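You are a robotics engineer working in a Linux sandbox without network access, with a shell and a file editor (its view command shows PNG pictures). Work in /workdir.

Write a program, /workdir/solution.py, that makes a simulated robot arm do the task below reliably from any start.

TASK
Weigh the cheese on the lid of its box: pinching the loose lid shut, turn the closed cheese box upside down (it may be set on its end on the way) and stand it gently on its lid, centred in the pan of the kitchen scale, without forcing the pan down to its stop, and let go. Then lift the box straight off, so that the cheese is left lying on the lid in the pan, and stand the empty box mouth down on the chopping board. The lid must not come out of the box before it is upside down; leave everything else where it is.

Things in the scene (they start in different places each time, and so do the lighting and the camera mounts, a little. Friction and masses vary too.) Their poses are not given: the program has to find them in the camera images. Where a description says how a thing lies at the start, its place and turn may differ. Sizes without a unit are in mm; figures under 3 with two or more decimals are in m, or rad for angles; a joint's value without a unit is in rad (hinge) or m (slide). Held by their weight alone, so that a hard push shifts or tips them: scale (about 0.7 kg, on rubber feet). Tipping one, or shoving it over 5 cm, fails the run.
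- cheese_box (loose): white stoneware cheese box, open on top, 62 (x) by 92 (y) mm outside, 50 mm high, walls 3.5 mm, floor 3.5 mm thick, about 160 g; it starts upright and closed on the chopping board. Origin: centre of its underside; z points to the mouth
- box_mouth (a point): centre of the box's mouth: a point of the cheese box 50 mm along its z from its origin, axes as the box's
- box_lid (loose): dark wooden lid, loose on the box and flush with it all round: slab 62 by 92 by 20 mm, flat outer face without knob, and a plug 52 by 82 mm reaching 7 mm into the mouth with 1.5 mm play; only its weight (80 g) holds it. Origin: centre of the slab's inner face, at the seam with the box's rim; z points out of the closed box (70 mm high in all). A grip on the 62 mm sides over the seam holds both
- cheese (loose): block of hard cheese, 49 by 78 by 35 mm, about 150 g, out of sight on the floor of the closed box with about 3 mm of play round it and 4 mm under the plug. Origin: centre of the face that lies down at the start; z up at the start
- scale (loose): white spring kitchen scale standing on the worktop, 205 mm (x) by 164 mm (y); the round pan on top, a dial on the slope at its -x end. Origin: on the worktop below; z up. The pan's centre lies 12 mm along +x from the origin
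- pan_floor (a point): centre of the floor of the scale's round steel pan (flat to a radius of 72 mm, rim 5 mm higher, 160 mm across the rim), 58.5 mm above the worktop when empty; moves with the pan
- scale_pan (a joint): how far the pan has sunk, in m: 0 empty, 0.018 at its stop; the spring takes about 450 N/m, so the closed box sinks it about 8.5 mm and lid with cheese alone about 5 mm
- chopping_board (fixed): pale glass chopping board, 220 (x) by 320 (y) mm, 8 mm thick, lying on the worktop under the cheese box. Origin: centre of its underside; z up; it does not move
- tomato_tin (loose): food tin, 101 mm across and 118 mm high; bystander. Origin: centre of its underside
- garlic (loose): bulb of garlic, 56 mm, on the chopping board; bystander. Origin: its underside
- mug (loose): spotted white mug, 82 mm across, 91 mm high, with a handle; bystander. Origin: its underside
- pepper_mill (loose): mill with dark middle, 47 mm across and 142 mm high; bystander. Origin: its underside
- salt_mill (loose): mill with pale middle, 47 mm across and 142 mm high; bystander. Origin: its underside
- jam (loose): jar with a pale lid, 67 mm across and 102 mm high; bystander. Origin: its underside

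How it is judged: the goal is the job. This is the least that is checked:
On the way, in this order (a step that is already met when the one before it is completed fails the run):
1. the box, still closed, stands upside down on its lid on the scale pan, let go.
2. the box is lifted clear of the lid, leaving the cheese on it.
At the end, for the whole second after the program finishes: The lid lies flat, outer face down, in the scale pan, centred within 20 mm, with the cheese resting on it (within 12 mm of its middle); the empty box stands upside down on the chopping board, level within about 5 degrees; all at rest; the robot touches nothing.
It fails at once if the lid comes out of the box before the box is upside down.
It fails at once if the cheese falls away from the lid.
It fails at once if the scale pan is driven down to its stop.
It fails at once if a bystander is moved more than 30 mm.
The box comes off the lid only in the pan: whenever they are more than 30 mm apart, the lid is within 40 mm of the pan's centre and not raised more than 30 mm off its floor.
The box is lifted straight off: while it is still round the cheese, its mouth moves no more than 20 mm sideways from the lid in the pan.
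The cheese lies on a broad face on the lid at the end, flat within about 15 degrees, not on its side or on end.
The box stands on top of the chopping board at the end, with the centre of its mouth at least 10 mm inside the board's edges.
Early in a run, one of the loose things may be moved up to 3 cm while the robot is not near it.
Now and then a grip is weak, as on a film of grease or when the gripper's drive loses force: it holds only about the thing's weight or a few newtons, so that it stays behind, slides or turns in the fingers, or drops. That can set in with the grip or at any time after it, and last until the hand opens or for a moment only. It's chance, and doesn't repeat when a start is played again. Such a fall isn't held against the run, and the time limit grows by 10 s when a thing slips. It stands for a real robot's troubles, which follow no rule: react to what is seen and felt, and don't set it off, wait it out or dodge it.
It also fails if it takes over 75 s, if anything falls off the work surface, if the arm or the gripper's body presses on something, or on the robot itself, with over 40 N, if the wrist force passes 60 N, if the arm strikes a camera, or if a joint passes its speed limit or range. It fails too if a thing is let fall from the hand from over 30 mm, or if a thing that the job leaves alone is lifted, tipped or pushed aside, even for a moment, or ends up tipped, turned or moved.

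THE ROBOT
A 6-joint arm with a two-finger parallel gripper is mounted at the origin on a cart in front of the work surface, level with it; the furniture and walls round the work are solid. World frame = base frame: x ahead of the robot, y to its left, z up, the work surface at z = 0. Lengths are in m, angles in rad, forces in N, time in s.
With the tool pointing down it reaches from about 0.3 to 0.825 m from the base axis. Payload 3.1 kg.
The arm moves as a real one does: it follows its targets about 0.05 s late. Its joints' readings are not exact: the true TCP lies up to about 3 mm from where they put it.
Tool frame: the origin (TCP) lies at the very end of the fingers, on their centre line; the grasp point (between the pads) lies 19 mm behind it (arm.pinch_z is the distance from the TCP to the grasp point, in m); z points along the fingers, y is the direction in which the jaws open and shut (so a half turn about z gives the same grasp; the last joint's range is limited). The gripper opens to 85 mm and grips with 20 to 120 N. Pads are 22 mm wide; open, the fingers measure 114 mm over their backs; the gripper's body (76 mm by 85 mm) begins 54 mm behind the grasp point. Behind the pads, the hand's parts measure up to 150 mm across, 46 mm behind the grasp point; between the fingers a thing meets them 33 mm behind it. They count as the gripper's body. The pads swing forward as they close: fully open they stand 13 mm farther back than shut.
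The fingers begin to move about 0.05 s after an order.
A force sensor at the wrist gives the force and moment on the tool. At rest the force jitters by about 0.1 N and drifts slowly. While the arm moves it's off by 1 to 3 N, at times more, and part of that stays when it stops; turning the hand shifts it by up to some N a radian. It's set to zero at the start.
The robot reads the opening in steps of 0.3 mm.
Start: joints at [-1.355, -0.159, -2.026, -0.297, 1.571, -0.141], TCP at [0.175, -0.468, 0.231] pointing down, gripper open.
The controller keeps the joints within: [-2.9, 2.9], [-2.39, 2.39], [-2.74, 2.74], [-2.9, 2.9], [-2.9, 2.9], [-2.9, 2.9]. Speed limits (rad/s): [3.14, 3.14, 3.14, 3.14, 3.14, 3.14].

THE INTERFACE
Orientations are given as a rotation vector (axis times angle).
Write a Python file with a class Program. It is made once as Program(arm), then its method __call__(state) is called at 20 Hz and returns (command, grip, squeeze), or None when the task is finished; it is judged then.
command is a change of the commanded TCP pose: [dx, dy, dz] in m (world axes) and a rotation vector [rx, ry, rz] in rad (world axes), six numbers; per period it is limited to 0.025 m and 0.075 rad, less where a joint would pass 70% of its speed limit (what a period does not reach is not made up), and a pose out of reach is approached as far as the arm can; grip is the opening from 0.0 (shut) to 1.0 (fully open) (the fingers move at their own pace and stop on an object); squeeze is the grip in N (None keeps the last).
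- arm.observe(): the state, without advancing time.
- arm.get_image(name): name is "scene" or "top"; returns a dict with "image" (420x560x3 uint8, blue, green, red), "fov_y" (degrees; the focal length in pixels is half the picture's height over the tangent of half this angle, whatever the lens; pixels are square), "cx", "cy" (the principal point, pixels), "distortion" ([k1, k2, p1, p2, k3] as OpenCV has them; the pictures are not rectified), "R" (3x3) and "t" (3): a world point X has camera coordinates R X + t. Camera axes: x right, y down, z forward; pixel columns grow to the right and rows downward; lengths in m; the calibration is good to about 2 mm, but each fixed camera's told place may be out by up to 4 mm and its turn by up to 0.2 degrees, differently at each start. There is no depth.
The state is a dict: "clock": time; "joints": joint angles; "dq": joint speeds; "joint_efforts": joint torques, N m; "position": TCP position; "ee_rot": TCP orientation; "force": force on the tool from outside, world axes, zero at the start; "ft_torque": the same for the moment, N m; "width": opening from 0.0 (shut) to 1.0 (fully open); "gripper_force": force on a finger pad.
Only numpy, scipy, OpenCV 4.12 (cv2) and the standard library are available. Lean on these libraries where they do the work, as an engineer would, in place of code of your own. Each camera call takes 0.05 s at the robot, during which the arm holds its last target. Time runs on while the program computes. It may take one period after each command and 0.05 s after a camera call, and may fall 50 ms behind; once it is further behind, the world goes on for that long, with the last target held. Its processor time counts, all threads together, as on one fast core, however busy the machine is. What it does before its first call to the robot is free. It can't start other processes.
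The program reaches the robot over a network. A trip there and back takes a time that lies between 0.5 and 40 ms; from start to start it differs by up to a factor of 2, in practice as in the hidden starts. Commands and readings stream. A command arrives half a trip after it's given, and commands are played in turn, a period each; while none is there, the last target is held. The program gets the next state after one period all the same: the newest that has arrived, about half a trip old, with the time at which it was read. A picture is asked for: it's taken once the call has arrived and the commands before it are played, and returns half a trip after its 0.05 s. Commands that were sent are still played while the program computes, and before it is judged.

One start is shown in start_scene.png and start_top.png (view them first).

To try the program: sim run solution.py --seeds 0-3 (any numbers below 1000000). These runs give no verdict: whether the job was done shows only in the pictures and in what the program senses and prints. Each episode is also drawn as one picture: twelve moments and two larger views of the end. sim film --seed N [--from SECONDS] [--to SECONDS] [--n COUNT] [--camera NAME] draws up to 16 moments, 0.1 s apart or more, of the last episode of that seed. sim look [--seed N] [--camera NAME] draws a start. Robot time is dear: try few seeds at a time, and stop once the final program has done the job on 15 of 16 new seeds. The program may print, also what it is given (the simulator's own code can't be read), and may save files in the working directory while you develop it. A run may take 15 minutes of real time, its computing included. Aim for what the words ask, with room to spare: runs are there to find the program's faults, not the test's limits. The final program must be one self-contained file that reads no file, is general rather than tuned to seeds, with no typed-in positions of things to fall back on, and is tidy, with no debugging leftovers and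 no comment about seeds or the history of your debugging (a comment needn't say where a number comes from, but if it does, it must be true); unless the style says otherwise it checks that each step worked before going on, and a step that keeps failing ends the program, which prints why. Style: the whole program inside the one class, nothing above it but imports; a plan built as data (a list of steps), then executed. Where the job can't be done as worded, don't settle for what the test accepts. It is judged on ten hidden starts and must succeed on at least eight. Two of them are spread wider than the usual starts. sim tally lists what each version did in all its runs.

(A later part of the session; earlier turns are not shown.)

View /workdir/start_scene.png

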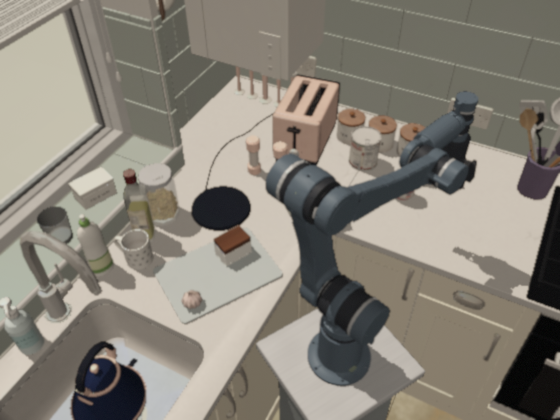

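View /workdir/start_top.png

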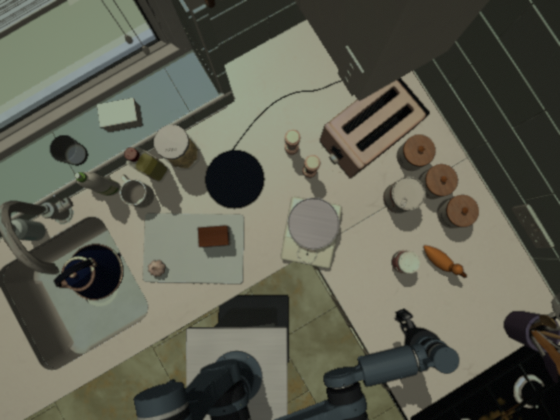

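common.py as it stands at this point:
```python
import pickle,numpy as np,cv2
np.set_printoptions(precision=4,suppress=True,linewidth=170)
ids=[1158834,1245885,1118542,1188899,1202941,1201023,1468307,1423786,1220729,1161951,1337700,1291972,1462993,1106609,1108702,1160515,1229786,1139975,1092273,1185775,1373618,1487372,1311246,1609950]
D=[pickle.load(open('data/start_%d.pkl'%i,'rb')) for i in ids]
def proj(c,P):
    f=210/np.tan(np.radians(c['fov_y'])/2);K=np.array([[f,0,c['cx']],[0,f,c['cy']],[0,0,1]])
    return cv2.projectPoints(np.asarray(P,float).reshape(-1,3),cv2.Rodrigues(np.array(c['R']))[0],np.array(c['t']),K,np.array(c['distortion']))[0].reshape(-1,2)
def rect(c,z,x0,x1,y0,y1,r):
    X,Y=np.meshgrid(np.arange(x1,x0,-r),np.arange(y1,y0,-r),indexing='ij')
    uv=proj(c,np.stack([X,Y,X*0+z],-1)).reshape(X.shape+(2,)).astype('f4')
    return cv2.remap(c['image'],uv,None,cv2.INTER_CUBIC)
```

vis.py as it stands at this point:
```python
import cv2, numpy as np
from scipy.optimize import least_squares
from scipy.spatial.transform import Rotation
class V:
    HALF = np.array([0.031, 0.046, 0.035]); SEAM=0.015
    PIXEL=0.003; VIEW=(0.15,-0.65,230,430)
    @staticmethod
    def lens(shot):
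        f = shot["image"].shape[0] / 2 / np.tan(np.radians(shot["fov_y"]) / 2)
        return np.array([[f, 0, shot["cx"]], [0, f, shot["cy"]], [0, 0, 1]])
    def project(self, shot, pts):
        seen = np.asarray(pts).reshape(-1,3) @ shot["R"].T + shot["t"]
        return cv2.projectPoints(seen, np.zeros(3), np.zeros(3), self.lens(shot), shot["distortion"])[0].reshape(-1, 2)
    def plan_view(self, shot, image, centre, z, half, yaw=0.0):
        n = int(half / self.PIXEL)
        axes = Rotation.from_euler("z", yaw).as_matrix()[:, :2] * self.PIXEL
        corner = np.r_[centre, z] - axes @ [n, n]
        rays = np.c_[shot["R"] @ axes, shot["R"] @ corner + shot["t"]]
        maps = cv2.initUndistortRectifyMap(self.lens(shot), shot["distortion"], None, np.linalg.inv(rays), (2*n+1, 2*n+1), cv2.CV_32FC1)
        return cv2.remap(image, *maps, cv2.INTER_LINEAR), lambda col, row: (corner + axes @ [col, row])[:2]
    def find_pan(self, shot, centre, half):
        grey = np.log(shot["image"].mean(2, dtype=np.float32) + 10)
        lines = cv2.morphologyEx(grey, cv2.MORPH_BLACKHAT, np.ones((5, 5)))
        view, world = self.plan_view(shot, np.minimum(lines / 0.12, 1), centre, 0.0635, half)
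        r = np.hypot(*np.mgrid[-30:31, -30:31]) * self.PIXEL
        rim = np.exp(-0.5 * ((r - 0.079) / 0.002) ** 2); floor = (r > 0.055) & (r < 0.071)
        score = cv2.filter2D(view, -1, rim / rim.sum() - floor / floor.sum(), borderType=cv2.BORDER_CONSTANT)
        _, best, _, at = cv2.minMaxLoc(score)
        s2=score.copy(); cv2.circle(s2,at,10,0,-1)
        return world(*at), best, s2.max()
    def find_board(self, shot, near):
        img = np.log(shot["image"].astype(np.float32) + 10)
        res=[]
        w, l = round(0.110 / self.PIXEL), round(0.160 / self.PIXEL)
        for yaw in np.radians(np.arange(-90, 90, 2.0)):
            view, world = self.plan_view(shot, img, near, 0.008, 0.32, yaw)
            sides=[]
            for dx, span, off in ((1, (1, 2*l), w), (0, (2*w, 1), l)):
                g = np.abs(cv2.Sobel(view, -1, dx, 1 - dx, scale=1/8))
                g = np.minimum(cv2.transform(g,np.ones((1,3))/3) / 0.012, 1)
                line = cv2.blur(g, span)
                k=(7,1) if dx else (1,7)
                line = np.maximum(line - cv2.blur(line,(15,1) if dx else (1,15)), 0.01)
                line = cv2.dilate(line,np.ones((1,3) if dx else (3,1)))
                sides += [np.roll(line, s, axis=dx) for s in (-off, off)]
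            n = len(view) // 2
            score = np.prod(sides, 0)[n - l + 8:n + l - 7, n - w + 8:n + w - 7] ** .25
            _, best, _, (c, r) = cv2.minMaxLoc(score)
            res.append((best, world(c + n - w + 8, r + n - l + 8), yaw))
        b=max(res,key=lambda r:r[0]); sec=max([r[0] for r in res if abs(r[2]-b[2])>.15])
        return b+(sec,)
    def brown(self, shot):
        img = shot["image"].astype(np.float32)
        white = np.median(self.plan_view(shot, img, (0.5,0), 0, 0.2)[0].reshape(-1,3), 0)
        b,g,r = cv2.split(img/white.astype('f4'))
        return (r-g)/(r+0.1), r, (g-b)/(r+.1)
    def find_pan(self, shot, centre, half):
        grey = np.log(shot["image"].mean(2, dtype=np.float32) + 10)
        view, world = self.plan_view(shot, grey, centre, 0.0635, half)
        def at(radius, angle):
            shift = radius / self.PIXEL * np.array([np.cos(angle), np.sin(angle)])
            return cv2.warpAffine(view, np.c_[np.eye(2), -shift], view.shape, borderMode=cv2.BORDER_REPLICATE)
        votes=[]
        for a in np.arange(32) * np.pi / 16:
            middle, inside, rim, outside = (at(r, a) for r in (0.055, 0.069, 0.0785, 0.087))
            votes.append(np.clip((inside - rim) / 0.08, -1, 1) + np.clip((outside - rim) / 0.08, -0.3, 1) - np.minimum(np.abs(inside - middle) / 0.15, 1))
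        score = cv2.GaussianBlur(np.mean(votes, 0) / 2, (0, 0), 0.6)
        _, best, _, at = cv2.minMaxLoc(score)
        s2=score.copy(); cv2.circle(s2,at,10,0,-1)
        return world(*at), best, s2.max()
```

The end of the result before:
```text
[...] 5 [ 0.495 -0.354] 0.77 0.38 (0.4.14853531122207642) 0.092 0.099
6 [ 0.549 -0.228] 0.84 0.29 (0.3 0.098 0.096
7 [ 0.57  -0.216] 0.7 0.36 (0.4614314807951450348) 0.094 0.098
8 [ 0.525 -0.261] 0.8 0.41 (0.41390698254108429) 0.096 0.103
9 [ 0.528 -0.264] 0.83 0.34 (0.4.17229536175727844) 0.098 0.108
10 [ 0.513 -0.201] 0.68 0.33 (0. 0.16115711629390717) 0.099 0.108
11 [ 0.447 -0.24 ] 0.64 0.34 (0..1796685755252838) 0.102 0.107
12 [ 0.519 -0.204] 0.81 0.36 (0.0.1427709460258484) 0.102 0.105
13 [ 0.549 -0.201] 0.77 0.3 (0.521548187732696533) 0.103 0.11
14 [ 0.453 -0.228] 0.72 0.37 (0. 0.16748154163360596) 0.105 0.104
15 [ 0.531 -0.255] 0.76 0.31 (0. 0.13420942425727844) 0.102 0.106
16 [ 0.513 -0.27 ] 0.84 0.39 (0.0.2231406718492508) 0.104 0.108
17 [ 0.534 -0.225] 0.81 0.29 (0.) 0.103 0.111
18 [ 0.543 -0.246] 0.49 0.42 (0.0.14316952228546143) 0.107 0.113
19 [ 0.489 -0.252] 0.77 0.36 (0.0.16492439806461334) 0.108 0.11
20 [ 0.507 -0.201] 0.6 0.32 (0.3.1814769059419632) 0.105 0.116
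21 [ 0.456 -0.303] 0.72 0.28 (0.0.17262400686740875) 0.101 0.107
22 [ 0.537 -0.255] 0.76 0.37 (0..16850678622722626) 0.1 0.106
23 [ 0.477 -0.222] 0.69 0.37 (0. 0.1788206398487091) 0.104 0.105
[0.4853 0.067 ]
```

```bash
cd /workdir; sed -i 's/\.481,\.07,/.485,.067,/g' probe.py; sim run probe.py --seeds 0; sed -i 's/return world(\*at), best, s2.max()$/return world(*at), best, (round(s2.max(),2),world(*cv2.minMaxLoc(s2)[3]))/' vis.py; python3 -c "
from common import *; from vis import V
v=V()
for d in D: print(v.find_pan(d['top'],(.45,0),.6))
cv2.imwrite('m.png',np.hstack([cv2.resize(D[i]['top']['image'][170:280,270:370],None,fx=6,fy=6,interpolation=0) for i in (18,20)]))"
```

View /workdir/m.png

```text
seed 0: ran (21.27 s)
  peaks (forces smoothed over 0.04 s; joint_speed as a share of its limit): {'wrist_N': 45.51, 'joint_speed': 0.57}
  printed:
    width 0.0 std 0.27587957864010754 [[13.7, 14.0, -0.0], [13.0, 13.3, -0.0], [12.3, 12.6, 0.0], [11.6, 11.9, -0.3], [10.9, 11.2, -0.1], [10.2, 10.5, -0.2], [9.5, 9.8, -0.2], [8.8, 9.2, 5.5], [8.8, 9.1, 26.5], [8.8, 9.1, 31.0], [8.8, 9.1, 27.2], [8.8, 9.1, 25.7], [8.8, 9.1, 26.0], [8.8, 9.1, 26.0], [8.8, 9.1, 26.4], [8.8, 9.1, 26.5]]
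    width 62.03606557377048 std 0.23208084420899946 [[7.6, 7.9, 0.2], [6.9, 7.2, 0.1], [6.2, 6.5, 0.0], [5.5, 5.8, 0.2], [4.8, 5.1, 0.5], [4.1, 4.4, 0.8], [3.4, 3.7, 0.7], [2.7, 3.5, 14.6], [2.7, 3.4, 37.7], [2.7, 3.4, 40.3], [2.7, 3.4, 38.2], [2.7, 3.4, 37.6], [2.7, 3.4, 37.8], [2.7, 3.4, 37.9], [2.7, 3.4, 37.6], [2.7, 3.4, 37.5]]
    width 84.86065573770492 std 0.19167946649908904 [[0.2, 0.5, 0.2], [-0.5, -0.2, -0.0], [-1.2, -0.9, 0.3], [-1.9, -1.6, -0.0], [-2.6, -2.3, 0.4], [-3.3, -3.0, 0.0], [-4.0, -3.7, 0.7], [-4.7, -3.9, 17.7], [-4.7, -4.0, 35.5], [-4.7, -4.1, 37.5], [-4.7, -4.0, 33.6], [-4.7, -4.1, 35.3], [-4.7, -4.1, 33.8], [-4.7, -4.0, 34.1], [-4.7, -4.0, 34.4], [-4.7, -4.0, 34.2]]
    [[ 0. -1.  0.]
     [-1.  0.  0.]
     [-0.  0. -1.]]
    width 84.86065573770492 std 0.31027181158404393 [[14.0, 14.3, -0.1], [13.3, 13.6, -0.3], [12.6, 12.9, 0.2], [11.9, 12.2, 0.4], [11.2, 11.6, 1.2], [10.5, 10.9, 0.8], [9.8, 10.2, 2.5], [9.1, 10.0, 4.8], [9.1, 9.7, 7.3], [9.1, 9.5, 6.4], [9.1, 9.4, 5.6], [9.1, 9.4, 5.6], [9.1, 9.4, 5.5], [9.1, 9.4, 5.3], [9.1, 9.4, 5.5], [9.1, 9.4, 5.6]]
seed 0 drawn, picture: /workdir/pics/film_26_0.png
1 run
(array([ 0.525, -0.222]), 0.6793489456176758, (np.float32(0.35), array([ 0.621, -0.003])))
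(array([ 0.495, -0.294]), 0.7400743365287781, (np.float32(0.35), array([0.615, 0.003])))
(array([ 0.492, -0.195]), 0.662126898765564, (np.float32(0.38), array([0.621, 0.   ])))
(array([ 0.501, -0.21 ]), 0.7269032001495361, (np.float32(0.35), array([ 0.618, -0.006])))
(array([ 0.57 , -0.225]), 0.7883837819099426, (np.float32(0.36), array([ 0.612, -0.003])))
(array([ 0.495, -0.354]), 0.7664871215820312, (np.float32(0.38), array([ 0.615, -0.003])))
(array([ 0.549, -0.228]), 0.8433436751365662, (np.float32(0.29), array([ 0.618, -0.003])))
(array([ 0.57 , -0.216]), 0.7041838765144348, (np.float32(0.36), array([0.618, 0.   ])))
(array([ 0.525, -0.261]), 0.8026941418647766, (np.float32(0.41), array([ 0.615, -0.003])))
(array([ 0.528, -0.264]), 0.828290581703186, (np.float32(0.34), array([0.621, 0.   ])))
(array([ 0.513, -0.201]), 0.681989848613739, (np.float32(0.33), array([0.618, 0.   ])))
(array([ 0.447, -0.24 ]), 0.6385311484336853, (np.float32(0.34), array([ 0.609, -0.003])))
(array([ 0.519, -0.204]), 0.806303083896637, (np.float32(0.36), array([0.618, 0.   ])))
(array([ 0.549, -0.201]), 0.7721218466758728, (np.float32(0.3), array([ 0.618, -0.003])))
(array([ 0.453, -0.228]), 0.716780960559845, (np.float32(0.37), array([0.615, 0.003])))
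(array([ 0.531, -0.255]), 0.7551620006561279, (np.float32(0.31), array([0.615, 0.   ])))
(array([ 0.513, -0.27 ]), 0.8404607176780701, (np.float32(0.39), array([ 0.612, -0.006])))
(array([ 0.534, -0.225]), 0.8080646395683289, (np.float32(0.29), array([0.612, 0.   ])))
(array([ 0.543, -0.246]), 0.4910200834274292, (np.float32(0.42), array([0.618, 0.003])))
(array([ 0.489, -0.252]), 0.7679997086524963, (np.float32(0.36), array([0.618, 0.003])))
(array([ 0.507, -0.201]), 0.5977028012275696, (np.float32(0.32), array([ 0.618, -0.006])))
(array([ 0.456, -0.303]), 0.7234147191047668, (np.float32(0.28), array([0.621, 0.003])))
(array([ 0.537, -0.255]), 0.7582917213439941, (np.float32(0.37), array([ 0.615, -0.003])))
(array([ 0.477, -0.222]), 0.6897478103637695, (np.float32(0.37), array([ 0.618, -0.003])))
```

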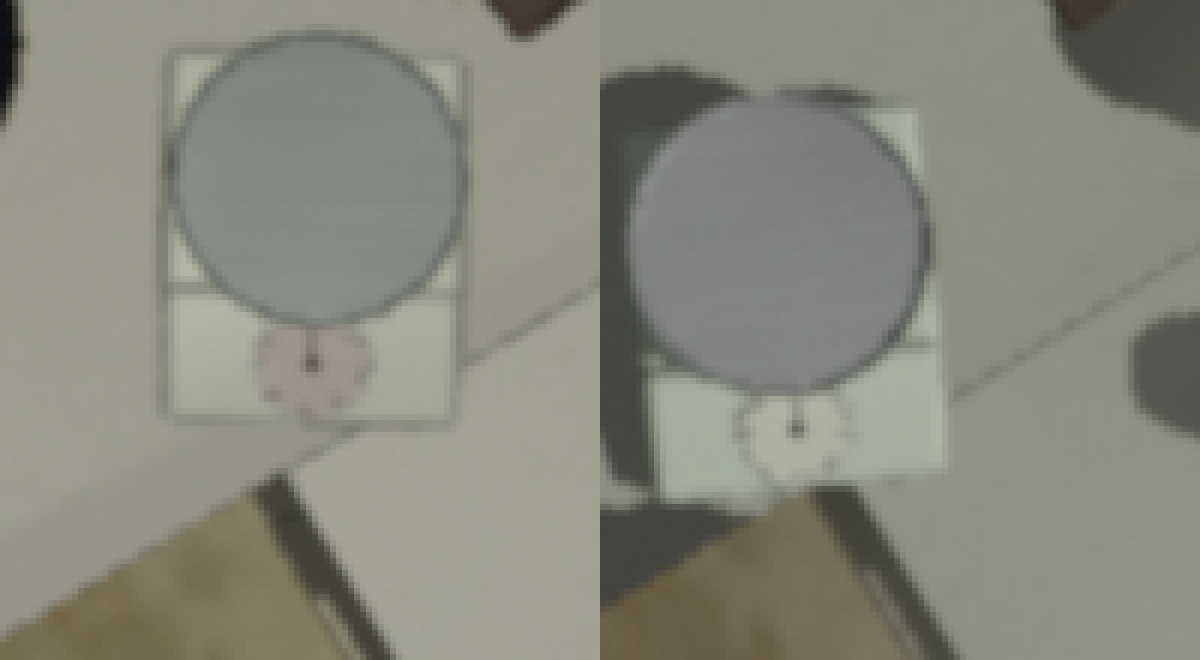

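```bash
cd /workdir; cat > solution.py <<'E'
from collections import namedtuple

import cv2
import numpy as np
from scipy.optimize import least_squares
from scipy.spatial.transform import Rotation


class Program:
    class Failed(Exception):
        pass

    Lie = namedtuple("Lie", "xy floor heading roll")
    Grip = namedtuple("Grip", "tilt y z")

    UPRIGHT, ON_END, ON_LID = 0.0, np.pi / 2, np.pi
    HALF = np.array([0.031, 0.046, 0.035])
    SEAM = 0.015
    BOARD_TOP = 0.008
    PAN_FLOOR, PAN_RIM, PAN_SPRING = 0.0585, 0.0635, 450.0
    LID_SIDE = Grip(np.radians(45), -0.028, 0.015)
    FLOOR_SIDE = Grip(np.radians(120), -0.031, 0.010)
    BOX_ONLY = Grip(np.pi, 0.0, -0.019)

    SHOULDER, UPPER_ARM, FOREARM, SIDE_STEP, WRIST, HAND = 0.2342, 0.338, 0.3564, 0.0703, 0.2077, 0.2325
    FLANGE = Rotation.from_matrix([[0, -1, 0], [0, 0, -1], [1, 0, 0]])
    DOWN = Rotation.from_matrix([[0, -1, 0], [-1, 0, 0], [0, 0, -1]])
    LIMITS = np.array([2.9, 2.39, 2.74, 2.9, 2.9, 2.9])
    LOOKOUT = np.array([-0.95, -0.44, -2.02, -0.01, np.pi / 2, 0.3])
    PERIOD, OPENING, SQUEEZE, PAD_SWING = 0.05, 0.085, 80.0, 0.0055
    PIXEL = 0.003
    REACH = ((0.45, 0.0), 0.6)

    def __init__(self, arm):
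        cv2.setNumThreads(1)
        self.arm = arm
        self.jaws = 1.0
        self.script = self.run()

    def __call__(self, state):
        self.state = state
        command = next(self.script, None)
        return None if command is None else (command, self.jaws, self.SQUEEZE)

    def run(self):
        plan = [("survey",),
                ("approach", self.LID_SIDE, 0.12), ("sight",), ("grasp",), ("lift",), ("roll", self.ON_END), ("set_down",), ("release",), ("sight",),
                ("approach", self.FLOOR_SIDE, 0.05), ("grasp",), ("lift",), ("roll", self.ON_LID), ("carry_to_pan",), ("set_in_pan",), ("release",),("snap",),
                ("approach", self.BOX_ONLY, 0.05), ("snap",), ("grasp",), ("lift_off",), ("carry_to_board",), ("set_down",), ("release",), ("snap",),("withdraw",),("snap",)]
        try:
            for name, *args in plan:
                self.step = name
                yield from getattr(self, name)(*args)
        except self.Failed as why:
            print(why)

    def snap(self):
        yield from self.wait(0.1)
        self.shots()

    def shots(self):
        return [self.arm.get_image(name) for name in ("top", "scene")]

    def withdraw(self):
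        yield from self.shift([0, 0, max(0.2 - self.target[0][2], 0)])
        yield from self.transit(self.LOOKOUT)

    def survey(self):
        self.target = self.pose_read()
        yield from self.withdraw()
        yield from self.wait(0.3)
        self.target = self.pose_read()
        shots = self.shots()
        self.pan = self.find_pan(shots[0], *self.REACH)
        self.box = self.find_box(shots)
        self.board = self.find_board(shots[0], self.box.xy)
        self.spot = self.free_spot(shots[0])
        print(self.pan, self.box, self.board, self.spot)

    def sight(self):
        yield from self.wait(0.1)
        shots = self.shots()
        lie, err = self.fit_box(shots, self.box)
        print("sight", self.box, lie, err, self.find_pan(shots[0], self.pan, 0.14))
        if self.box.roll == 0:
            self.box = lie

    def approach(self, grip, back):
        self.grip = grip
        goal = self.hand_pose(self.box, back=back)
        if np.linalg.norm(goal[0] - self.target[0]) > 0.2:
            yield from self.transit(self.joints_for(*self.hand_pose(self.box, back=back, up=0.03)))
        yield from self.move(*goal)

    def grasp(self):
        yield from self.move(*self.hand_pose(self.box, back=0.05))
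        yield from self.move(*self.hand_pose(self.box), speed=0.12)
        self.empty = yield from self.weigh()
        self.jaws = 0.0
        yield from self.wait(0.8)
        print("grasp", self.state["width"] * 85, self.state["gripper_force"], self.load() - self.empty, self.state["position"] - self.target[0])

    def lift(self):
        yield from self.move(*self.hand_pose(self.box, up=0.008), speed=0.04)
        held = (yield from self.weigh()) - self.empty
        self.weight = -held[2]
        print("lift", held)

    def roll(self, roll):
        goal = self.Lie(self.spot, self.BOARD_TOP, self.bearing(self.spot), roll)
        start, up = self.box, 0.014 if roll == self.ON_END else 0.010
        yield from self.follow(lambda u: self.hand_pose(self.between(start, goal, u), up=0.008 + u * (up - 0.008)))
        self.box = goal

    def set_down(self):
        free = yield from self.weigh()
        print("hover", free - self.empty)
        for _ in range(120):
            yield self.command(self.target[0] - [0, 0, 0.00025], self.target[1])
            if self.load()[2] - free[2] > 2:
                break
        yield self.command(self.target[0] + [0, 0, 0.0004], self.target[1])
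        print("down", (yield from self.weigh()) - free, self.state["position"] - self.hand_pose(self.box)[0])

    def release(self):
        self.jaws = 1.0
        yield from self.wait(0.6)
        print("rel", self.load() - self.empty, self.state["width"])
        yield from self.move(*self.hand_pose(self.box, back=0.06))

    def carry_to_pan(self):
        heading = self.bearing(self.pan) + np.arcsin(0.25 / np.linalg.norm(self.pan))
        yield from self.carry(self.Lie(self.pan, self.PAN_FLOOR, heading, self.ON_LID), self.PAN_RIM + 0.015, 0.008)

    def carry(self, goal, height, hover):
        start = self.box
        yield from self.move(*self.hand_pose(start._replace(floor=height)))
        yield from self.follow(lambda u: self.hand_pose(self.between(start, goal, u)._replace(floor=height)))
        yield from self.move(*self.hand_pose(goal, up=hover))
        self.box = goal

    def set_in_pan(self):
        free = yield from self.weigh()
        print("hover", free - self.empty)
        yield from self.move(*self.hand_pose(self.box, up=-0.004), speed=0.02)
        for _ in range(4):
            borne = (yield from self.weigh())[2] - free[2]
            print("pan", borne, self.state["position"] - self.hand_pose(self.box)[0])
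            if abs(borne - self.weight) < 0.3:
                break
            yield from self.shift([0, 0, np.clip((borne - self.weight) / self.PAN_SPRING, -0.005, 0.005)], speed=0.02)
        self.box = self.box._replace(floor=self.box.floor + self.target[0][2] - self.hand_pose(self.box)[0][2])

    def lift_off(self):
        yield from self.move(*self.hand_pose(self.box, up=0.015), speed=0.04)
        print("off", (yield from self.weigh()) - self.empty)
        yield from self.move(*self.hand_pose(self.box, up=0.065), speed=0.12)

    def carry_to_board(self):
        goal = self.Lie(self.spot, self.BOARD_TOP - 0.020, self.box.heading, self.ON_LID)
        yield from self.carry(goal, self.box.floor + 0.065, 0.008)

    # Geometry

    @staticmethod
    def bearing(xy):
        return np.arctan2(xy[1], xy[0])

    def between(self, a, b, u):
        return self.Lie(*(p + u * (q - p) for p, q in zip(a, b)))

    def box_frame(self, lie):
        rise = self.HALF[1:] @ np.abs([np.sin(lie.roll), np.cos(lie.roll)])
        return np.r_[lie.xy, lie.floor + rise], Rotation.from_euler("ZX", [lie.heading, -lie.roll])

    def hand_pose(self, lie, back=0.0, up=0.0):
        centre, turn = self.box_frame(lie)
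        hand = turn * Rotation.from_euler("x", self.grip.tilt) * self.DOWN
        pads = centre + turn.apply([0, self.grip.y, self.grip.z]) + [0, 0, up]
        return pads + hand.apply([0, 0, self.arm.pinch_z + self.PAD_SWING - back]), hand

    def pose_for(self, q):
        pitch = np.array([q[1], q[1] - q[2], q[1] - q[2] + q[3]])
        links = np.array([self.UPPER_ARM, self.FOREARM, self.WRIST])
        base = Rotation.from_euler("z", q[0])
        hand = base * Rotation.from_euler("YZY", [pitch[2], q[4], -q[5]]) * self.FLANGE
        wrist = base.apply([links @ np.sin(pitch), self.SIDE_STEP, self.SHOULDER + links @ np.cos(pitch)])
        return wrist + hand.apply([0, 0, self.HAND]), hand

    def joints_for(self, position, hand):
        wrist = position - hand.apply([0, 0, self.HAND])
        radius = np.sqrt(wrist[:2] @ wrist[:2] - self.SIDE_STEP ** 2)
        q1 = self.bearing(wrist) - np.arctan2(self.SIDE_STEP, radius)
        pitch, q5, spin = (Rotation.from_euler("z", -q1) * hand * self.FLANGE.inv()).as_euler("YZY")
        out, up = radius - self.WRIST * np.sin(pitch), wrist[2] - self.SHOULDER - self.WRIST * np.cos(pitch)
        a, b = self.UPPER_ARM, self.FOREARM
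        bend = np.arccos(np.clip((out ** 2 + up ** 2 - a ** 2 - b ** 2) / (2 * a * b), -1, 1))
        q2 = np.arctan2(out, up) - np.arctan2(b * np.sin(bend), a + b * np.cos(bend))
        return np.array([q1, q2, -bend, pitch - q2 - bend, q5, -spin])

    # Motion

    def pose_read(self):
        return np.array(self.state["position"]), Rotation.from_rotvec(self.state["ee_rot"])

    def load(self):
        return np.r_[self.state["force"], self.state["ft_torque"]]

    def command(self, position, hand):
        change = np.r_[position - self.target[0], (hand * self.target[1].inv()).as_rotvec()]
        self.target = position, hand
        return change

    def wait(self, seconds):
        for _ in range(round(seconds / self.PERIOD)):
            yield np.zeros(6)

    def weigh(self):
        yield from self.wait(0.2)
        loads = []
        for command in self.wait(0.2):
            yield command
            loads.append(self.load())
        return np.mean(loads, 0)

    def follow(self, path, speed=0.35):
        poses = [path(u) for u in np.linspace(0, 1, 11)]
        joints = np.array([self.joints_for(*pose) for pose in poses])
        if (np.abs(joints) > self.LIMITS).any():
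            raise self.Failed("the move is beyond the arm's joint limits")
        travel = 10 * max(np.linalg.norm(b[0] - a[0]) for a, b in zip(poses, poses[1:]))
        turn = 10 * max((b[1] * a[1].inv()).magnitude() for a, b in zip(poses, poses[1:]))
        swing = 10 * np.abs(np.diff(joints, axis=0)).max()
        seconds = max(1.5 * travel / speed, 1.5 * turn / 1.3, 1.5 * swing / 1.8, np.sqrt(6 * travel / 1.5))
        count = int(seconds / self.PERIOD) + 1
        for u in np.arange(1, count + 1) / count:
            yield self.command(*path(u * u * (3 - 2 * u)))

    def move(self, position, hand, **how):
        start, turned = self.target
        turn = (hand * turned.inv()).as_rotvec()
        yield from self.follow(lambda u: (start + u * (position - start), Rotation.from_rotvec(u * turn) * turned), **how)

    def shift(self, by, **how):
        yield from self.move(self.target[0] + by, self.target[1], **how)

    def transit(self, joints):
        start = self.joints_for(*self.target)
        yield from self.follow(lambda u: self.pose_for(start + u * (joints - start)), speed=0.45)

    # Vision

    @staticmethod
    def lens(shot):
        focal = len(shot["image"]) / 2 / np.tan(np.radians(shot["fov_y"]) / 2)
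        return np.array([[focal, 0, shot["cx"]], [0, focal, shot["cy"]], [0, 0, 1]])

    def project(self, shot, points):
        seen = np.reshape(points, (-1, 3)) @ shot["R"].T + shot["t"]
        return cv2.projectPoints(seen, np.zeros(3), np.zeros(3), self.lens(shot), shot["distortion"])[0][:, 0]

    def plan_view(self, shot, image, centre, half, z, yaw=0.0):
        n = int(half / self.PIXEL)
        axes = Rotation.from_euler("z", yaw).as_matrix()[:, :2] * self.PIXEL
        corner = np.r_[centre, z] - axes @ [n, n]
        rays = np.c_[shot["R"] @ axes, shot["R"] @ corner + shot["t"]]
        maps = cv2.initUndistortRectifyMap(self.lens(shot), shot["distortion"], None, np.linalg.inv(rays),
                                           (2 * n + 1, 2 * n + 1), cv2.CV_32FC1)
        return cv2.remap(image, *maps, cv2.INTER_LINEAR), lambda cell: corner[:2] + np.asarray(cell) @ axes[:2].T

    def redness(self, shot):
        image = shot["image"].astype(np.float32)
        worktop = self.plan_view(shot, image, self.REACH[0], 0.2, 0.0)[0]
        _, green, red = cv2.split(image / np.median(worktop[::3, ::3], (0, 1)))
        return (red - green) / (red + 0.1)

    def find_pan(self, shot, centre, half):
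        grey = np.log(shot["image"].mean(2, dtype=np.float32) + 10)
        view, place = self.plan_view(shot, grey, centre, half, self.PAN_RIM)
        score = np.zeros_like(view)
        for angle in np.arange(32) * np.pi / 16:
            step = np.array([np.cos(angle), np.sin(angle)]) / self.PIXEL
            middle, inside, rim, outside = (
                cv2.warpAffine(view, np.c_[np.eye(2), -radius * step], view.shape, borderMode=cv2.BORDER_REPLICATE)
                for radius in (0.055, 0.069, 0.0785, 0.087))
            score += (np.clip((inside - rim) / 0.08, -1, 1) + np.clip((outside - rim) / 0.08, -0.3, 1)
                      - np.minimum(np.abs(inside - middle) / 0.15, 1)) / 64
        score[cv2.blur(view, (35, 35)) < np.median(view) - 0.6] = 0
        _, best, _, cell = cv2.minMaxLoc(cv2.GaussianBlur(score, (0, 0), 0.6))
        if best < 0.35:
            raise self.Failed("the scale's pan is not to be seen")
        return place(cell)

    def find_board(self, shot, under):
        image = np.log(shot["image"].astype(np.float32) + 10)
        wide, long = round(0.110 / self.PIXEL), round(0.160 / self.PIXEL)
        fits = []
        for yaw in np.radians(np.arange(-90, 90, 2)):
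            view, place = self.plan_view(shot, image, under, 0.32, self.BOARD_TOP, yaw)
            score = 1
            for axis, along, across, offset in ((1, (1, 2 * long), (15, 1), wide), (0, (2 * wide, 1), (1, 15), long)):
                slope = cv2.transform(np.abs(cv2.Sobel(view, -1, axis, 1 - axis)), np.ones((1, 3)))
                line = cv2.blur(np.minimum(slope / 0.3, 1), along)
                line = cv2.dilate(np.maximum(line - cv2.blur(line, across), 0.01), np.ones((3, 3)))
                score = score * np.roll(line, offset, axis) * np.roll(line, -offset, axis)
            mid = len(view) // 2
            holds_box = np.zeros(score.shape, np.uint8)
            holds_box[mid - long:mid + long, mid - wide:mid + wide] = 1
            _, best, _, cell = cv2.minMaxLoc(score, holds_box)
            fits.append((best ** 0.25, place(cell), yaw))
        best, centre, yaw = max(fits, key=lambda fit: fit[0])
        if best < 0.2:
            raise self.Failed("the chopping board is not to be seen")
        return centre, yaw

    def free_spot(self, shot):
        centre, yaw = self.board
        view, place = self.plan_view(shot, self.redness(shot), centre, 0.18, 0.03, yaw)
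        cells = np.moveaxis(np.mgrid[:len(view), :len(view)][::-1], 0, -1)
        margin = ([0.110, 0.160] - np.abs(cells - len(view) // 2) * self.PIXEL).min(-1)
        things = (view > np.median(view[margin > 0]) + 0.07) & (margin > 0)
        things &= np.linalg.norm(place(cells) - self.box.xy, axis=-1) > 0.085
        things = cv2.morphologyEx(things.astype(np.uint8), cv2.MORPH_OPEN, np.ones((5, 5)))
        room = cv2.distanceTransform(1 - things, cv2.DIST_L2, 5) * self.PIXEL
        score = np.minimum(np.minimum(margin, room / 2), 0.075) - 0.05 * np.linalg.norm(place(cells) - self.pan, axis=-1)
        return place(cv2.minMaxLoc(score)[3])

    def find_box(self, shots):
        view, place = self.plan_view(shots[0], self.redness(shots[0]), *self.REACH, self.BOARD_TOP + 0.07)
        fits = []
        for outline in cv2.findContours((view > 0.17).astype(np.uint8), cv2.RETR_EXTERNAL, cv2.CHAIN_APPROX_SIMPLE)[0]:
            cell, sides, angle = cv2.minAreaRect(outline)
            if np.abs(np.sort(sides) * self.PIXEL - 2 * self.HALF[:2]).max() < 0.015:
                heading = np.radians(angle - 90 * (sides[0] > sides[1]))
                fits.append(self.fit_box(shots, self.Lie(place(cell), self.BOARD_TOP, heading, self.UPRIGHT)))
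        self.fits = fits
        return min(fits, key=lambda fit: fit[1])[0]

    def lid_picture(self, shot, lie, pixels):
        centre, turn = self.box_frame(lie)
        turn = turn.as_matrix()
        corners = np.array([[x, y, z] for z in (self.SEAM, self.HALF[2])
                            for x, y in self.HALF[:2] * [[1, 1], [-1, 1], [-1, -1], [1, -1]]])
        spots = self.project(shot, centre + corners @ turn.T)
        faces = spots[[[4, 5, 6, 7], [0, 1, 5, 4], [1, 2, 6, 5], [2, 3, 7, 6], [3, 0, 4, 7]]]
        picture = np.zeros(len(pixels))
        for face in faces:
            if cv2.contourArea(face.astype(np.float32), oriented=True) < 0:
                inward = (np.roll(face, -1, 0) - face) @ [[0, -1], [1, 0]]
                inward /= np.linalg.norm(inward, axis=1, keepdims=True)
                depth = pixels @ inward.T - (face * inward).sum(1)
                step = 0.5 + 0.5 * np.tanh(depth)
                picture += np.maximum(step[:, 0] + step[:, 2] - 1, 0) * np.maximum(step[:, 1] + step[:, 3] - 1, 0)
        return picture

    def fit_box(self, shots, guess):
        views = []
        for shot in shots:
            col, row = self.project(shot, self.box_frame(guess)[0])[0].round().astype(int)
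            rows, cols = np.mgrid[row - 30:row + 31, col - 30:col + 31].reshape(2, -1)
            red = self.redness(shot)[rows, cols]
            level = max(np.sort(red)[-60], 0.15)
            views.append((shot, np.c_[cols, rows], np.clip((red / level - 0.25) / 0.45, 0, 1)))

        def misfit(x):
            lie = guess._replace(xy=x[:2], heading=x[2])
            apart = [x[3:], -x[3:]]
            return np.concatenate([self.lid_picture(shot, lie._replace(xy=lie.xy + by), pixels) - seen
                                   for (shot, pixels, seen), by in zip(views, apart)] + [x[3:] / 0.003])
        fit = least_squares(misfit, np.r_[guess.xy, guess.heading, 0, 0], x_scale=[0.01, 0.01, 0.2, 0.01, 0.01], max_nfev=15, ftol=1e-3)
        self.apart = fit.x[3:]
        return guess._replace(xy=fit.x[:2], heading=fit.x[2]), 2 * fit.cost / sum(v[2].sum() for v in views)
E
cat > t2.py <<'E'
from common import *; from solution import Program; import time
class A: pinch_z=.0187
P=Program(A)
q=D[0]['st']['joints']; print(P.joints_for(*P.pose_for(q))-q, P.pose_for(q)[0]-D[0]['st']['position'])
for i,d in enumerate(D):
    s=[d['top'],d['scene']]; t=time.time()
    P.pan=P.find_pan(s[0],*P.REACH); P.box=P.find_box(s); t1=time.time(); P.board=P.find_board(s[0],P.box.xy); P.spot=P.free_spot(s[0])
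    e=P.fit_box(s,P.box)[1]
    print(i,P.pan,P.box.xy,round(np.degrees(P.box.heading)),[round(f[1],2) for f in P.fits],P.apart*2e3,P.board[0],P.spot,round(t1-t,2),round(time.time()-t1,2))
E
python3 t2.py
cat > devwrap.py <<'E'

import pickle as _pk
_Base=Program
class Program(_Base):
    def __init__(s,arm):
        s.L=[];s.I=[];s.step='';s.tag=None
        class A:
            pinch_z=arm.pinch_z
            observe=arm.observe
            def get_image(_,n):
                c=arm.get_image(n); s.I.append((s.state['clock'],s.step,n,c,getattr(s,'box',None) and tuple(s.box)))
                if s.tag is None and n=='top': s.tag=int(abs(c['t'][0])*1e7)
                return c
        super().__init__(A())
    def __call__(s,st):
        try: r=super().__call__(st)
        except Exception:
            s.dump(); raise
        s.L.append((st,s.step,s.target[0].copy(),s.target[1].as_rotvec(),s.jaws))
        if r is None: s.dump()
        return r
    def dump(s):
        print('tag',s.tag); _pk.dump((s.L,s.I),open('/workdir/data/run_%s.pkl'%s.tag,'wb'))
E
cat > go.sh <<'E'
cat solution.py devwrap.py $2 > dev.py; sim run dev.py --seeds $1
E
```

```text
[ 0.  0.  0. -0.  0. -0.] [ 0.     -0.0001 -0.0001]
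0 [ 0.525 -0.222] [0.483  0.0675] 4 [np.float64(0.07), np.float64(0.64)] [5.6553 0.8641] [0.4199 0.111 ] [0.447  0.0249] 0.22 0.14
1 [ 0.495 -0.294] [0.4616 0.0682] 0 [np.float64(0.07)] [-6.8551  1.5927] [0.4083 0.1427] [0.4471 0.0612] 0.14 0.15
2 [ 0.492 -0.195] [0.4596 0.0595] -21 [np.float64(0.06), np.float64(0.63)] [ 2.2329 -5.6264] [0.4061 0.1114] [0.4332 0.0253] 0.2 0.14
3 [ 0.501 -0.21 ] [0.4317 0.0322] -14 [np.float64(0.09), np.float64(0.66)] [-4.7758 -4.0152] [0.3957 0.1072] [0.4287 0.0232] 0.22 0.14
4 [ 0.57  -0.225] [0.4954 0.0429] -14 [np.float64(0.06), np.float64(0.57)] [-7.4025 -0.461 ] [0.4254 0.1169] [0.4525 0.0308] 0.22 0.15
5 [ 0.495 -0.354] [0.456  0.0516] -21 [np.float64(0.07), np.float64(0.57)] [-8.4928 -1.5759] [0.4228 0.1338] [0.4529 0.0487] 0.23 0.15
6 [ 0.549 -0.228] [0.4926 0.0461] -9 [np.float64(0.05), np.float64(0.65)] [-9.5364 -1.5474] [0.4116 0.1121] [0.4446 0.0281] 0.23 0.15
7 [ 0.57  -0.216] [0.4411 0.0991] 10 [np.float64(0.11), np.float64(0.57)] [ 0.9857 -0.7137] [0.3946 0.1428] [0.4246 0.0577] 0.21 0.13
8 [ 0.525 -0.261] [0.4857 0.0616] -4 [np.float64(0.08), np.float64(0.56)] [-13.3754   1.7648] [0.4079 0.1399] [0.4439 0.0571] 0.24 0.15
9 [ 0.528 -0.264] [0.4965 0.0784] 20 [np.float64(0.05), np.float64(0.6)] [ 2.4968 -1.5357] [0.4263 0.112 ] [0.4622 0.0292] 0.2 0.13
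10 [ 0.513 -0.201] [0.4812 0.0072] 10 [np.float64(0.07), np.float64(0.63)] [-5.3418  0.9497] [0.4312 0.1099] [0.4583 0.0238] 0.21 0.14
11 [ 0.447 -0.24 ] [0.4269 0.0322] 5 [np.float64(0.1), np.float64(0.61)] [-1.3234 -1.1509] [0.3902 0.136 ] [0.4262 0.0532] 0.22 0.14
12 [ 0.519 -0.204] [0.4458 0.0431] -21 [np.float64(0.09), np.float64(0.63)] [-4.8595  4.8888] [0.4014 0.1394] [0.4285 0.0533] 0.21 0.15
13 [ 0.549 -0.201] [0.4688 0.0502] 9 [np.float64(0.05), np.float64(0.63)] [-2.5245  2.3883] [0.4175 0.1398] [0.4562 0.0583] 0.21 0.14
14 [ 0.453 -0.228] [0.4329 0.0225] -15 [np.float64(0.08)] [-5.7754  0.5348] [0.3954 0.1304] [0.4224 0.0443] 0.16 0.15
15 [ 0.531 -0.255] [0.4614 0.0368] -11 [np.float64(0.05), np.float64(0.61)] [-2.2267  2.4103] [0.4144 0.1393] [0.4415 0.0532] 0.22 0.13
16 [ 0.513 -0.27 ] [0.4716 0.0072] 12 [np.float64(0.05), np.float64(0.59)] [-6.1142 -6.9253] [0.4123 0.1144] [0.4424 0.0293] 0.22 0.15
17 [ 0.534 -0.225] [0.4634 0.0287] 3 [np.float64(0.04), np.float64(0.53)] [-8.9935 -3.1464] [0.4181 0.1083] [0.4482 0.0232] 0.22 0.15
18 [ 0.543 -0.246] [0.4818 0.0588] -2 [np.float64(0.06)] [-2.2301  4.7426] [0.4088 0.1331] [0.4359 0.047 ] 0.14 0.14
19 [ 0.489 -0.252] [0.4479 0.0884] -3 [np.float64(0.09)] [2.3845 2.5298] [0.4098 0.1452] [0.4368 0.0591] 0.14 0.14
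20 [ 0.507 -0.201] [0.4607 0.0157] 0 [np.float64(0.09)] [-6.1737  0.9948] [0.4279 0.1099] [0.458  0.0248] 0.14 0.14
21 [ 0.456 -0.303] [0.4759 0.0995] -19 [np.float64(0.05), np.float64(0.61)] [-6.9258  4.6439] [0.4123 0.137 ] [0.4394 0.0509] 0.2 0.14
22 [ 0.537 -0.255] [0.4563 0.077 ] 15 [np.float64(0.11), np.float64(0.57)] [ 2.8016 -1.822 ] [0.4071 0.1113] [0.443  0.0285] 0.21 0.14
23 [ 0.477 -0.222] [0.4798 0.0788] -16 [np.float64(0.06), np.float64(0.6)] [-0.9237 -1.378 ] [0.4227 0.1219] [0.4497 0.0358] 0.22 0.14
```

```bash
cd /workdir; time sh go.sh 0
```

```text
seed 0: ran (5.08 s, 0.36 s of it while the program computed)
  peaks (forces smoothed over 0.04 s; joint_speed as a share of its limit): {'wrist_N': 3.13, 'joint_speed': 0.23}
  printed:
    [ 0.525 -0.222] Lie(xy=array([0.48323292, 0.06733423]), floor=0.008, heading=np.float64(0.0716496691677642), roll=0.0) (array([0.4201142 , 0.11084315]), np.float64(-0.06981317007977318)) [0.44717427 0.02474581]
    the scale's pan is not to be seen
    tag 1158834
seed 0 drawn, picture: /workdir/pics/film_27_0.png
1 run

real	0m14.813s
user	0m0.032s
sys	0m0.004s
```

```bash
cd /workdir; sed -i 's/err, self.find_pan(shots\[0\], self.pan, 0.14))/err, self.apart, self.box.roll and self.find_pan(shots[0], self.pan, 0.14))/' solution.py; time sh go.sh 0
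```

```text
seed 0: stopped at 33.18 s: the force at the wrist passed 60 N (33.18 s, 0.36 s of it while the program computed)
  peaks (forces smoothed over 0.04 s; joint_speed as a share of its limit): {'wrist_N': 61.15, 'joint_speed': 0.56}
  printed:
    [ 0.525 -0.222] Lie(xy=array([0.48323292, 0.06733423]), floor=0.008, heading=np.float64(0.0716496691677642), roll=0.0) (array([0.4201142 , 0.11084315]), np.float64(-0.06981317007977318)) [0.44717427 0.02474581]
    sight Lie(xy=array([0.48323292, 0.06733423]), floor=0.008, heading=np.float64(0.0716496691677642), roll=0.0) Lie(xy=array([0.48297536, 0.06745502]), floor=0.008, heading=np.float64(0.07207313382979363), roll=0.0) 0.07385475641462064 [0.00275622 0.00041102] 0.0
    grasp 60.8655737704918 88.0725234746933 [-0.00243904  0.34791659  1.67689086  0.15857453  0.04190969 -0.02671495] [-0.00034738 -0.00116107  0.00090428]
    lift [-2.25319802e-02  3.91116232e-01 -4.03959449e+00 -6.13574036e-01
     -3.72955478e-02  1.52465048e-03]
    hover [-1.79370034e-01  9.63671968e-02 -4.54532416e+00  1.52880141e+00
      9.31648855e-02  2.12256500e-03]
    down [-0.04901217 -0.31476142  2.26411042 -0.34401694 -0.09404314 -0.02275129] [-0.00032175 -0.00158296  0.00561568]
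    rel [ 0.37055303  0.20021335 -0.90628141  0.9489189   0.07130785 -0.00610825] 0.9983606557377049
    sight Lie(xy=array([0.44717427, 0.02474581]), floor=0.008, heading=np.float64(0.05528178934458549), roll=1.5707963267948966) Lie(xy=array([0.4313683 , 0.02267151]), floor=0.008, heading=np.float64(-0.40850473660367087), roll=1.5707963267948966) 1.1240899455851607 [0.00509524 0.00447388] [ 0.528 -0.24 ]
    grasp 60.8655737704918 89.47563820050391 [-1.7133281   0.05456175  5.46694167  0.34377031  0.3139953   0.10631709] [-0.00022645 -0.00166703  0.0009956 ]
    lift [ 0.04583407  0.03864741 -3.86328733 -0.27863054 -0.03195014 -0.00636887]
    hover [-0.01693141  0.04345739 -1.91742597  1.19207001  0.05182647 -0.00729534]
    pan -0.2599396445938722 [-0.00076466 -0.00174956 -0.00363428]
    pan 1.624810314848325 [-0.00069426 -0.00176922 -0.00841789]
    pan 3.519119459069163 [-0.0006913  -0.00177298 -0.01327888]
    pan 3.986763624804538 [-0.00071733 -0.00173799 -0.01418722]
    rel [-0.35573955  0.05216799  0.46446188  0.70033822  0.07427893 -0.07619037] 0.9983606557377049
    grasp 60.57295081967213 92.42755830287933 [ 0.01286351 -0.0341775   0.24670682 -0.01694297  0.03281548  0.0069927 ] [-0.00054025 -0.00178484  0.0007571 ]
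    off [ 1.29246490e-01 -7.10410943e-02 -1.50778936e+00 -9.11563908e-03
     -8.19083912e-03 -3.06050417e-04]
seed 0 drawn, picture: /workdir/pics/film_28_0.png
1 run

real	0m53.133s
user	0m0.037s
sys	0m0.005s
```

View /workdir/pics/film_28_0.png

```bash
cd /workdir; sim film --seed 0 --from 7 --to 22 --n 16;  sim film --seed 0 --from 20 --to 33 --n 16 --camera top; ls data | grep run; python3 -c "import matplotlib; print(matplotlib.__version__)"
```

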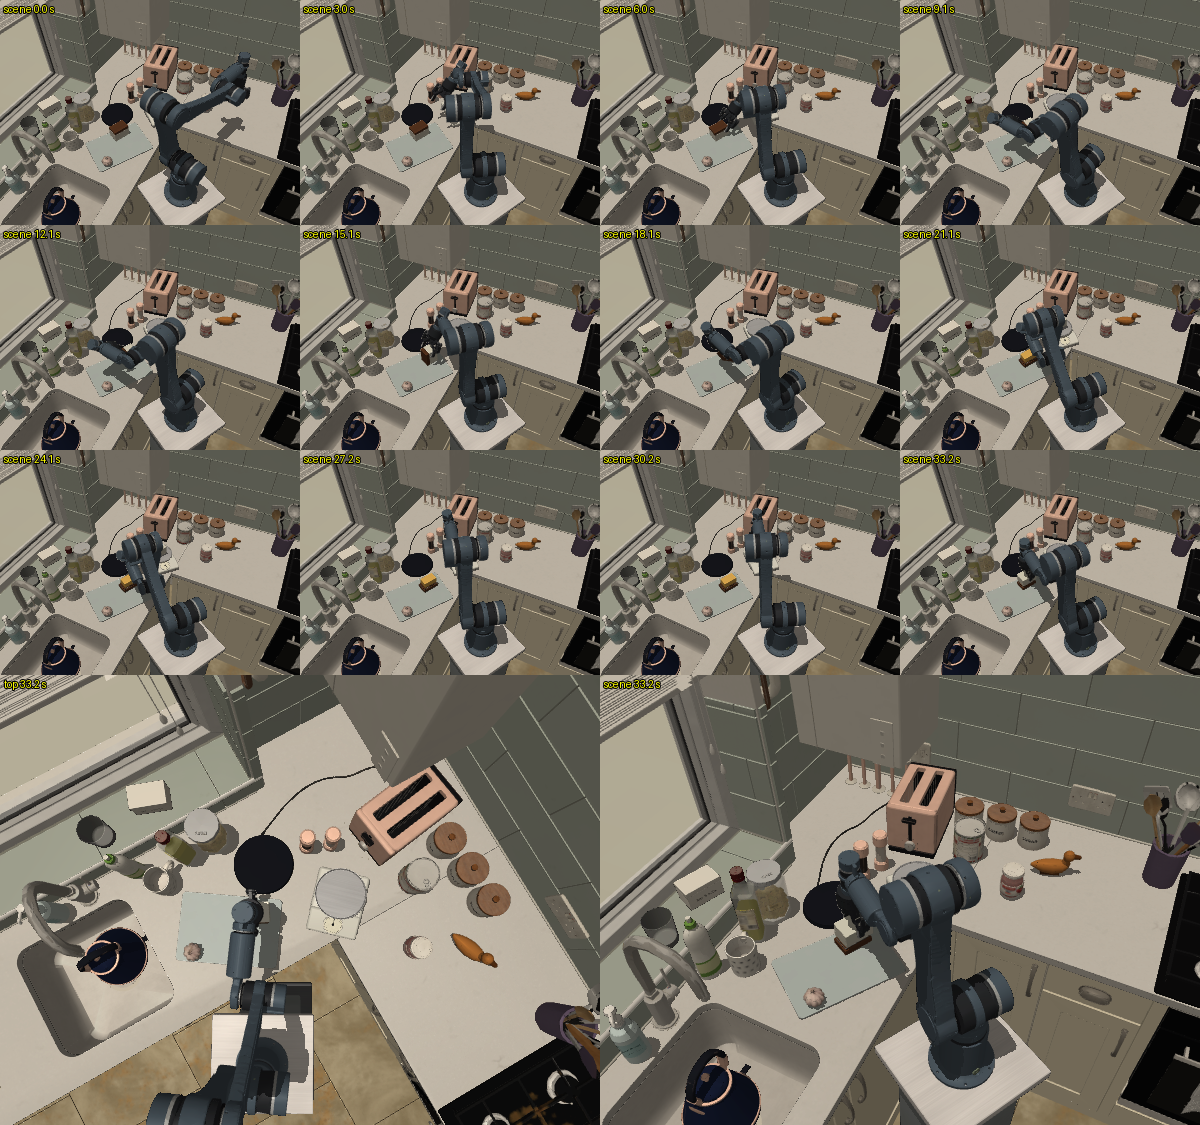

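```text
picture: /workdir/pics/part_0_0.png
picture: /workdir/pics/part_1_0.png
run_1158834.pkl
Traceback (most recent call last):
  File "<string>", line 1, in <module>
    import matplotlib; print(matplotlib.__version__)
    ^^^^^^^^^^^^^^^^^
ModuleNotFoundError: No module named 'matplotlib'
```

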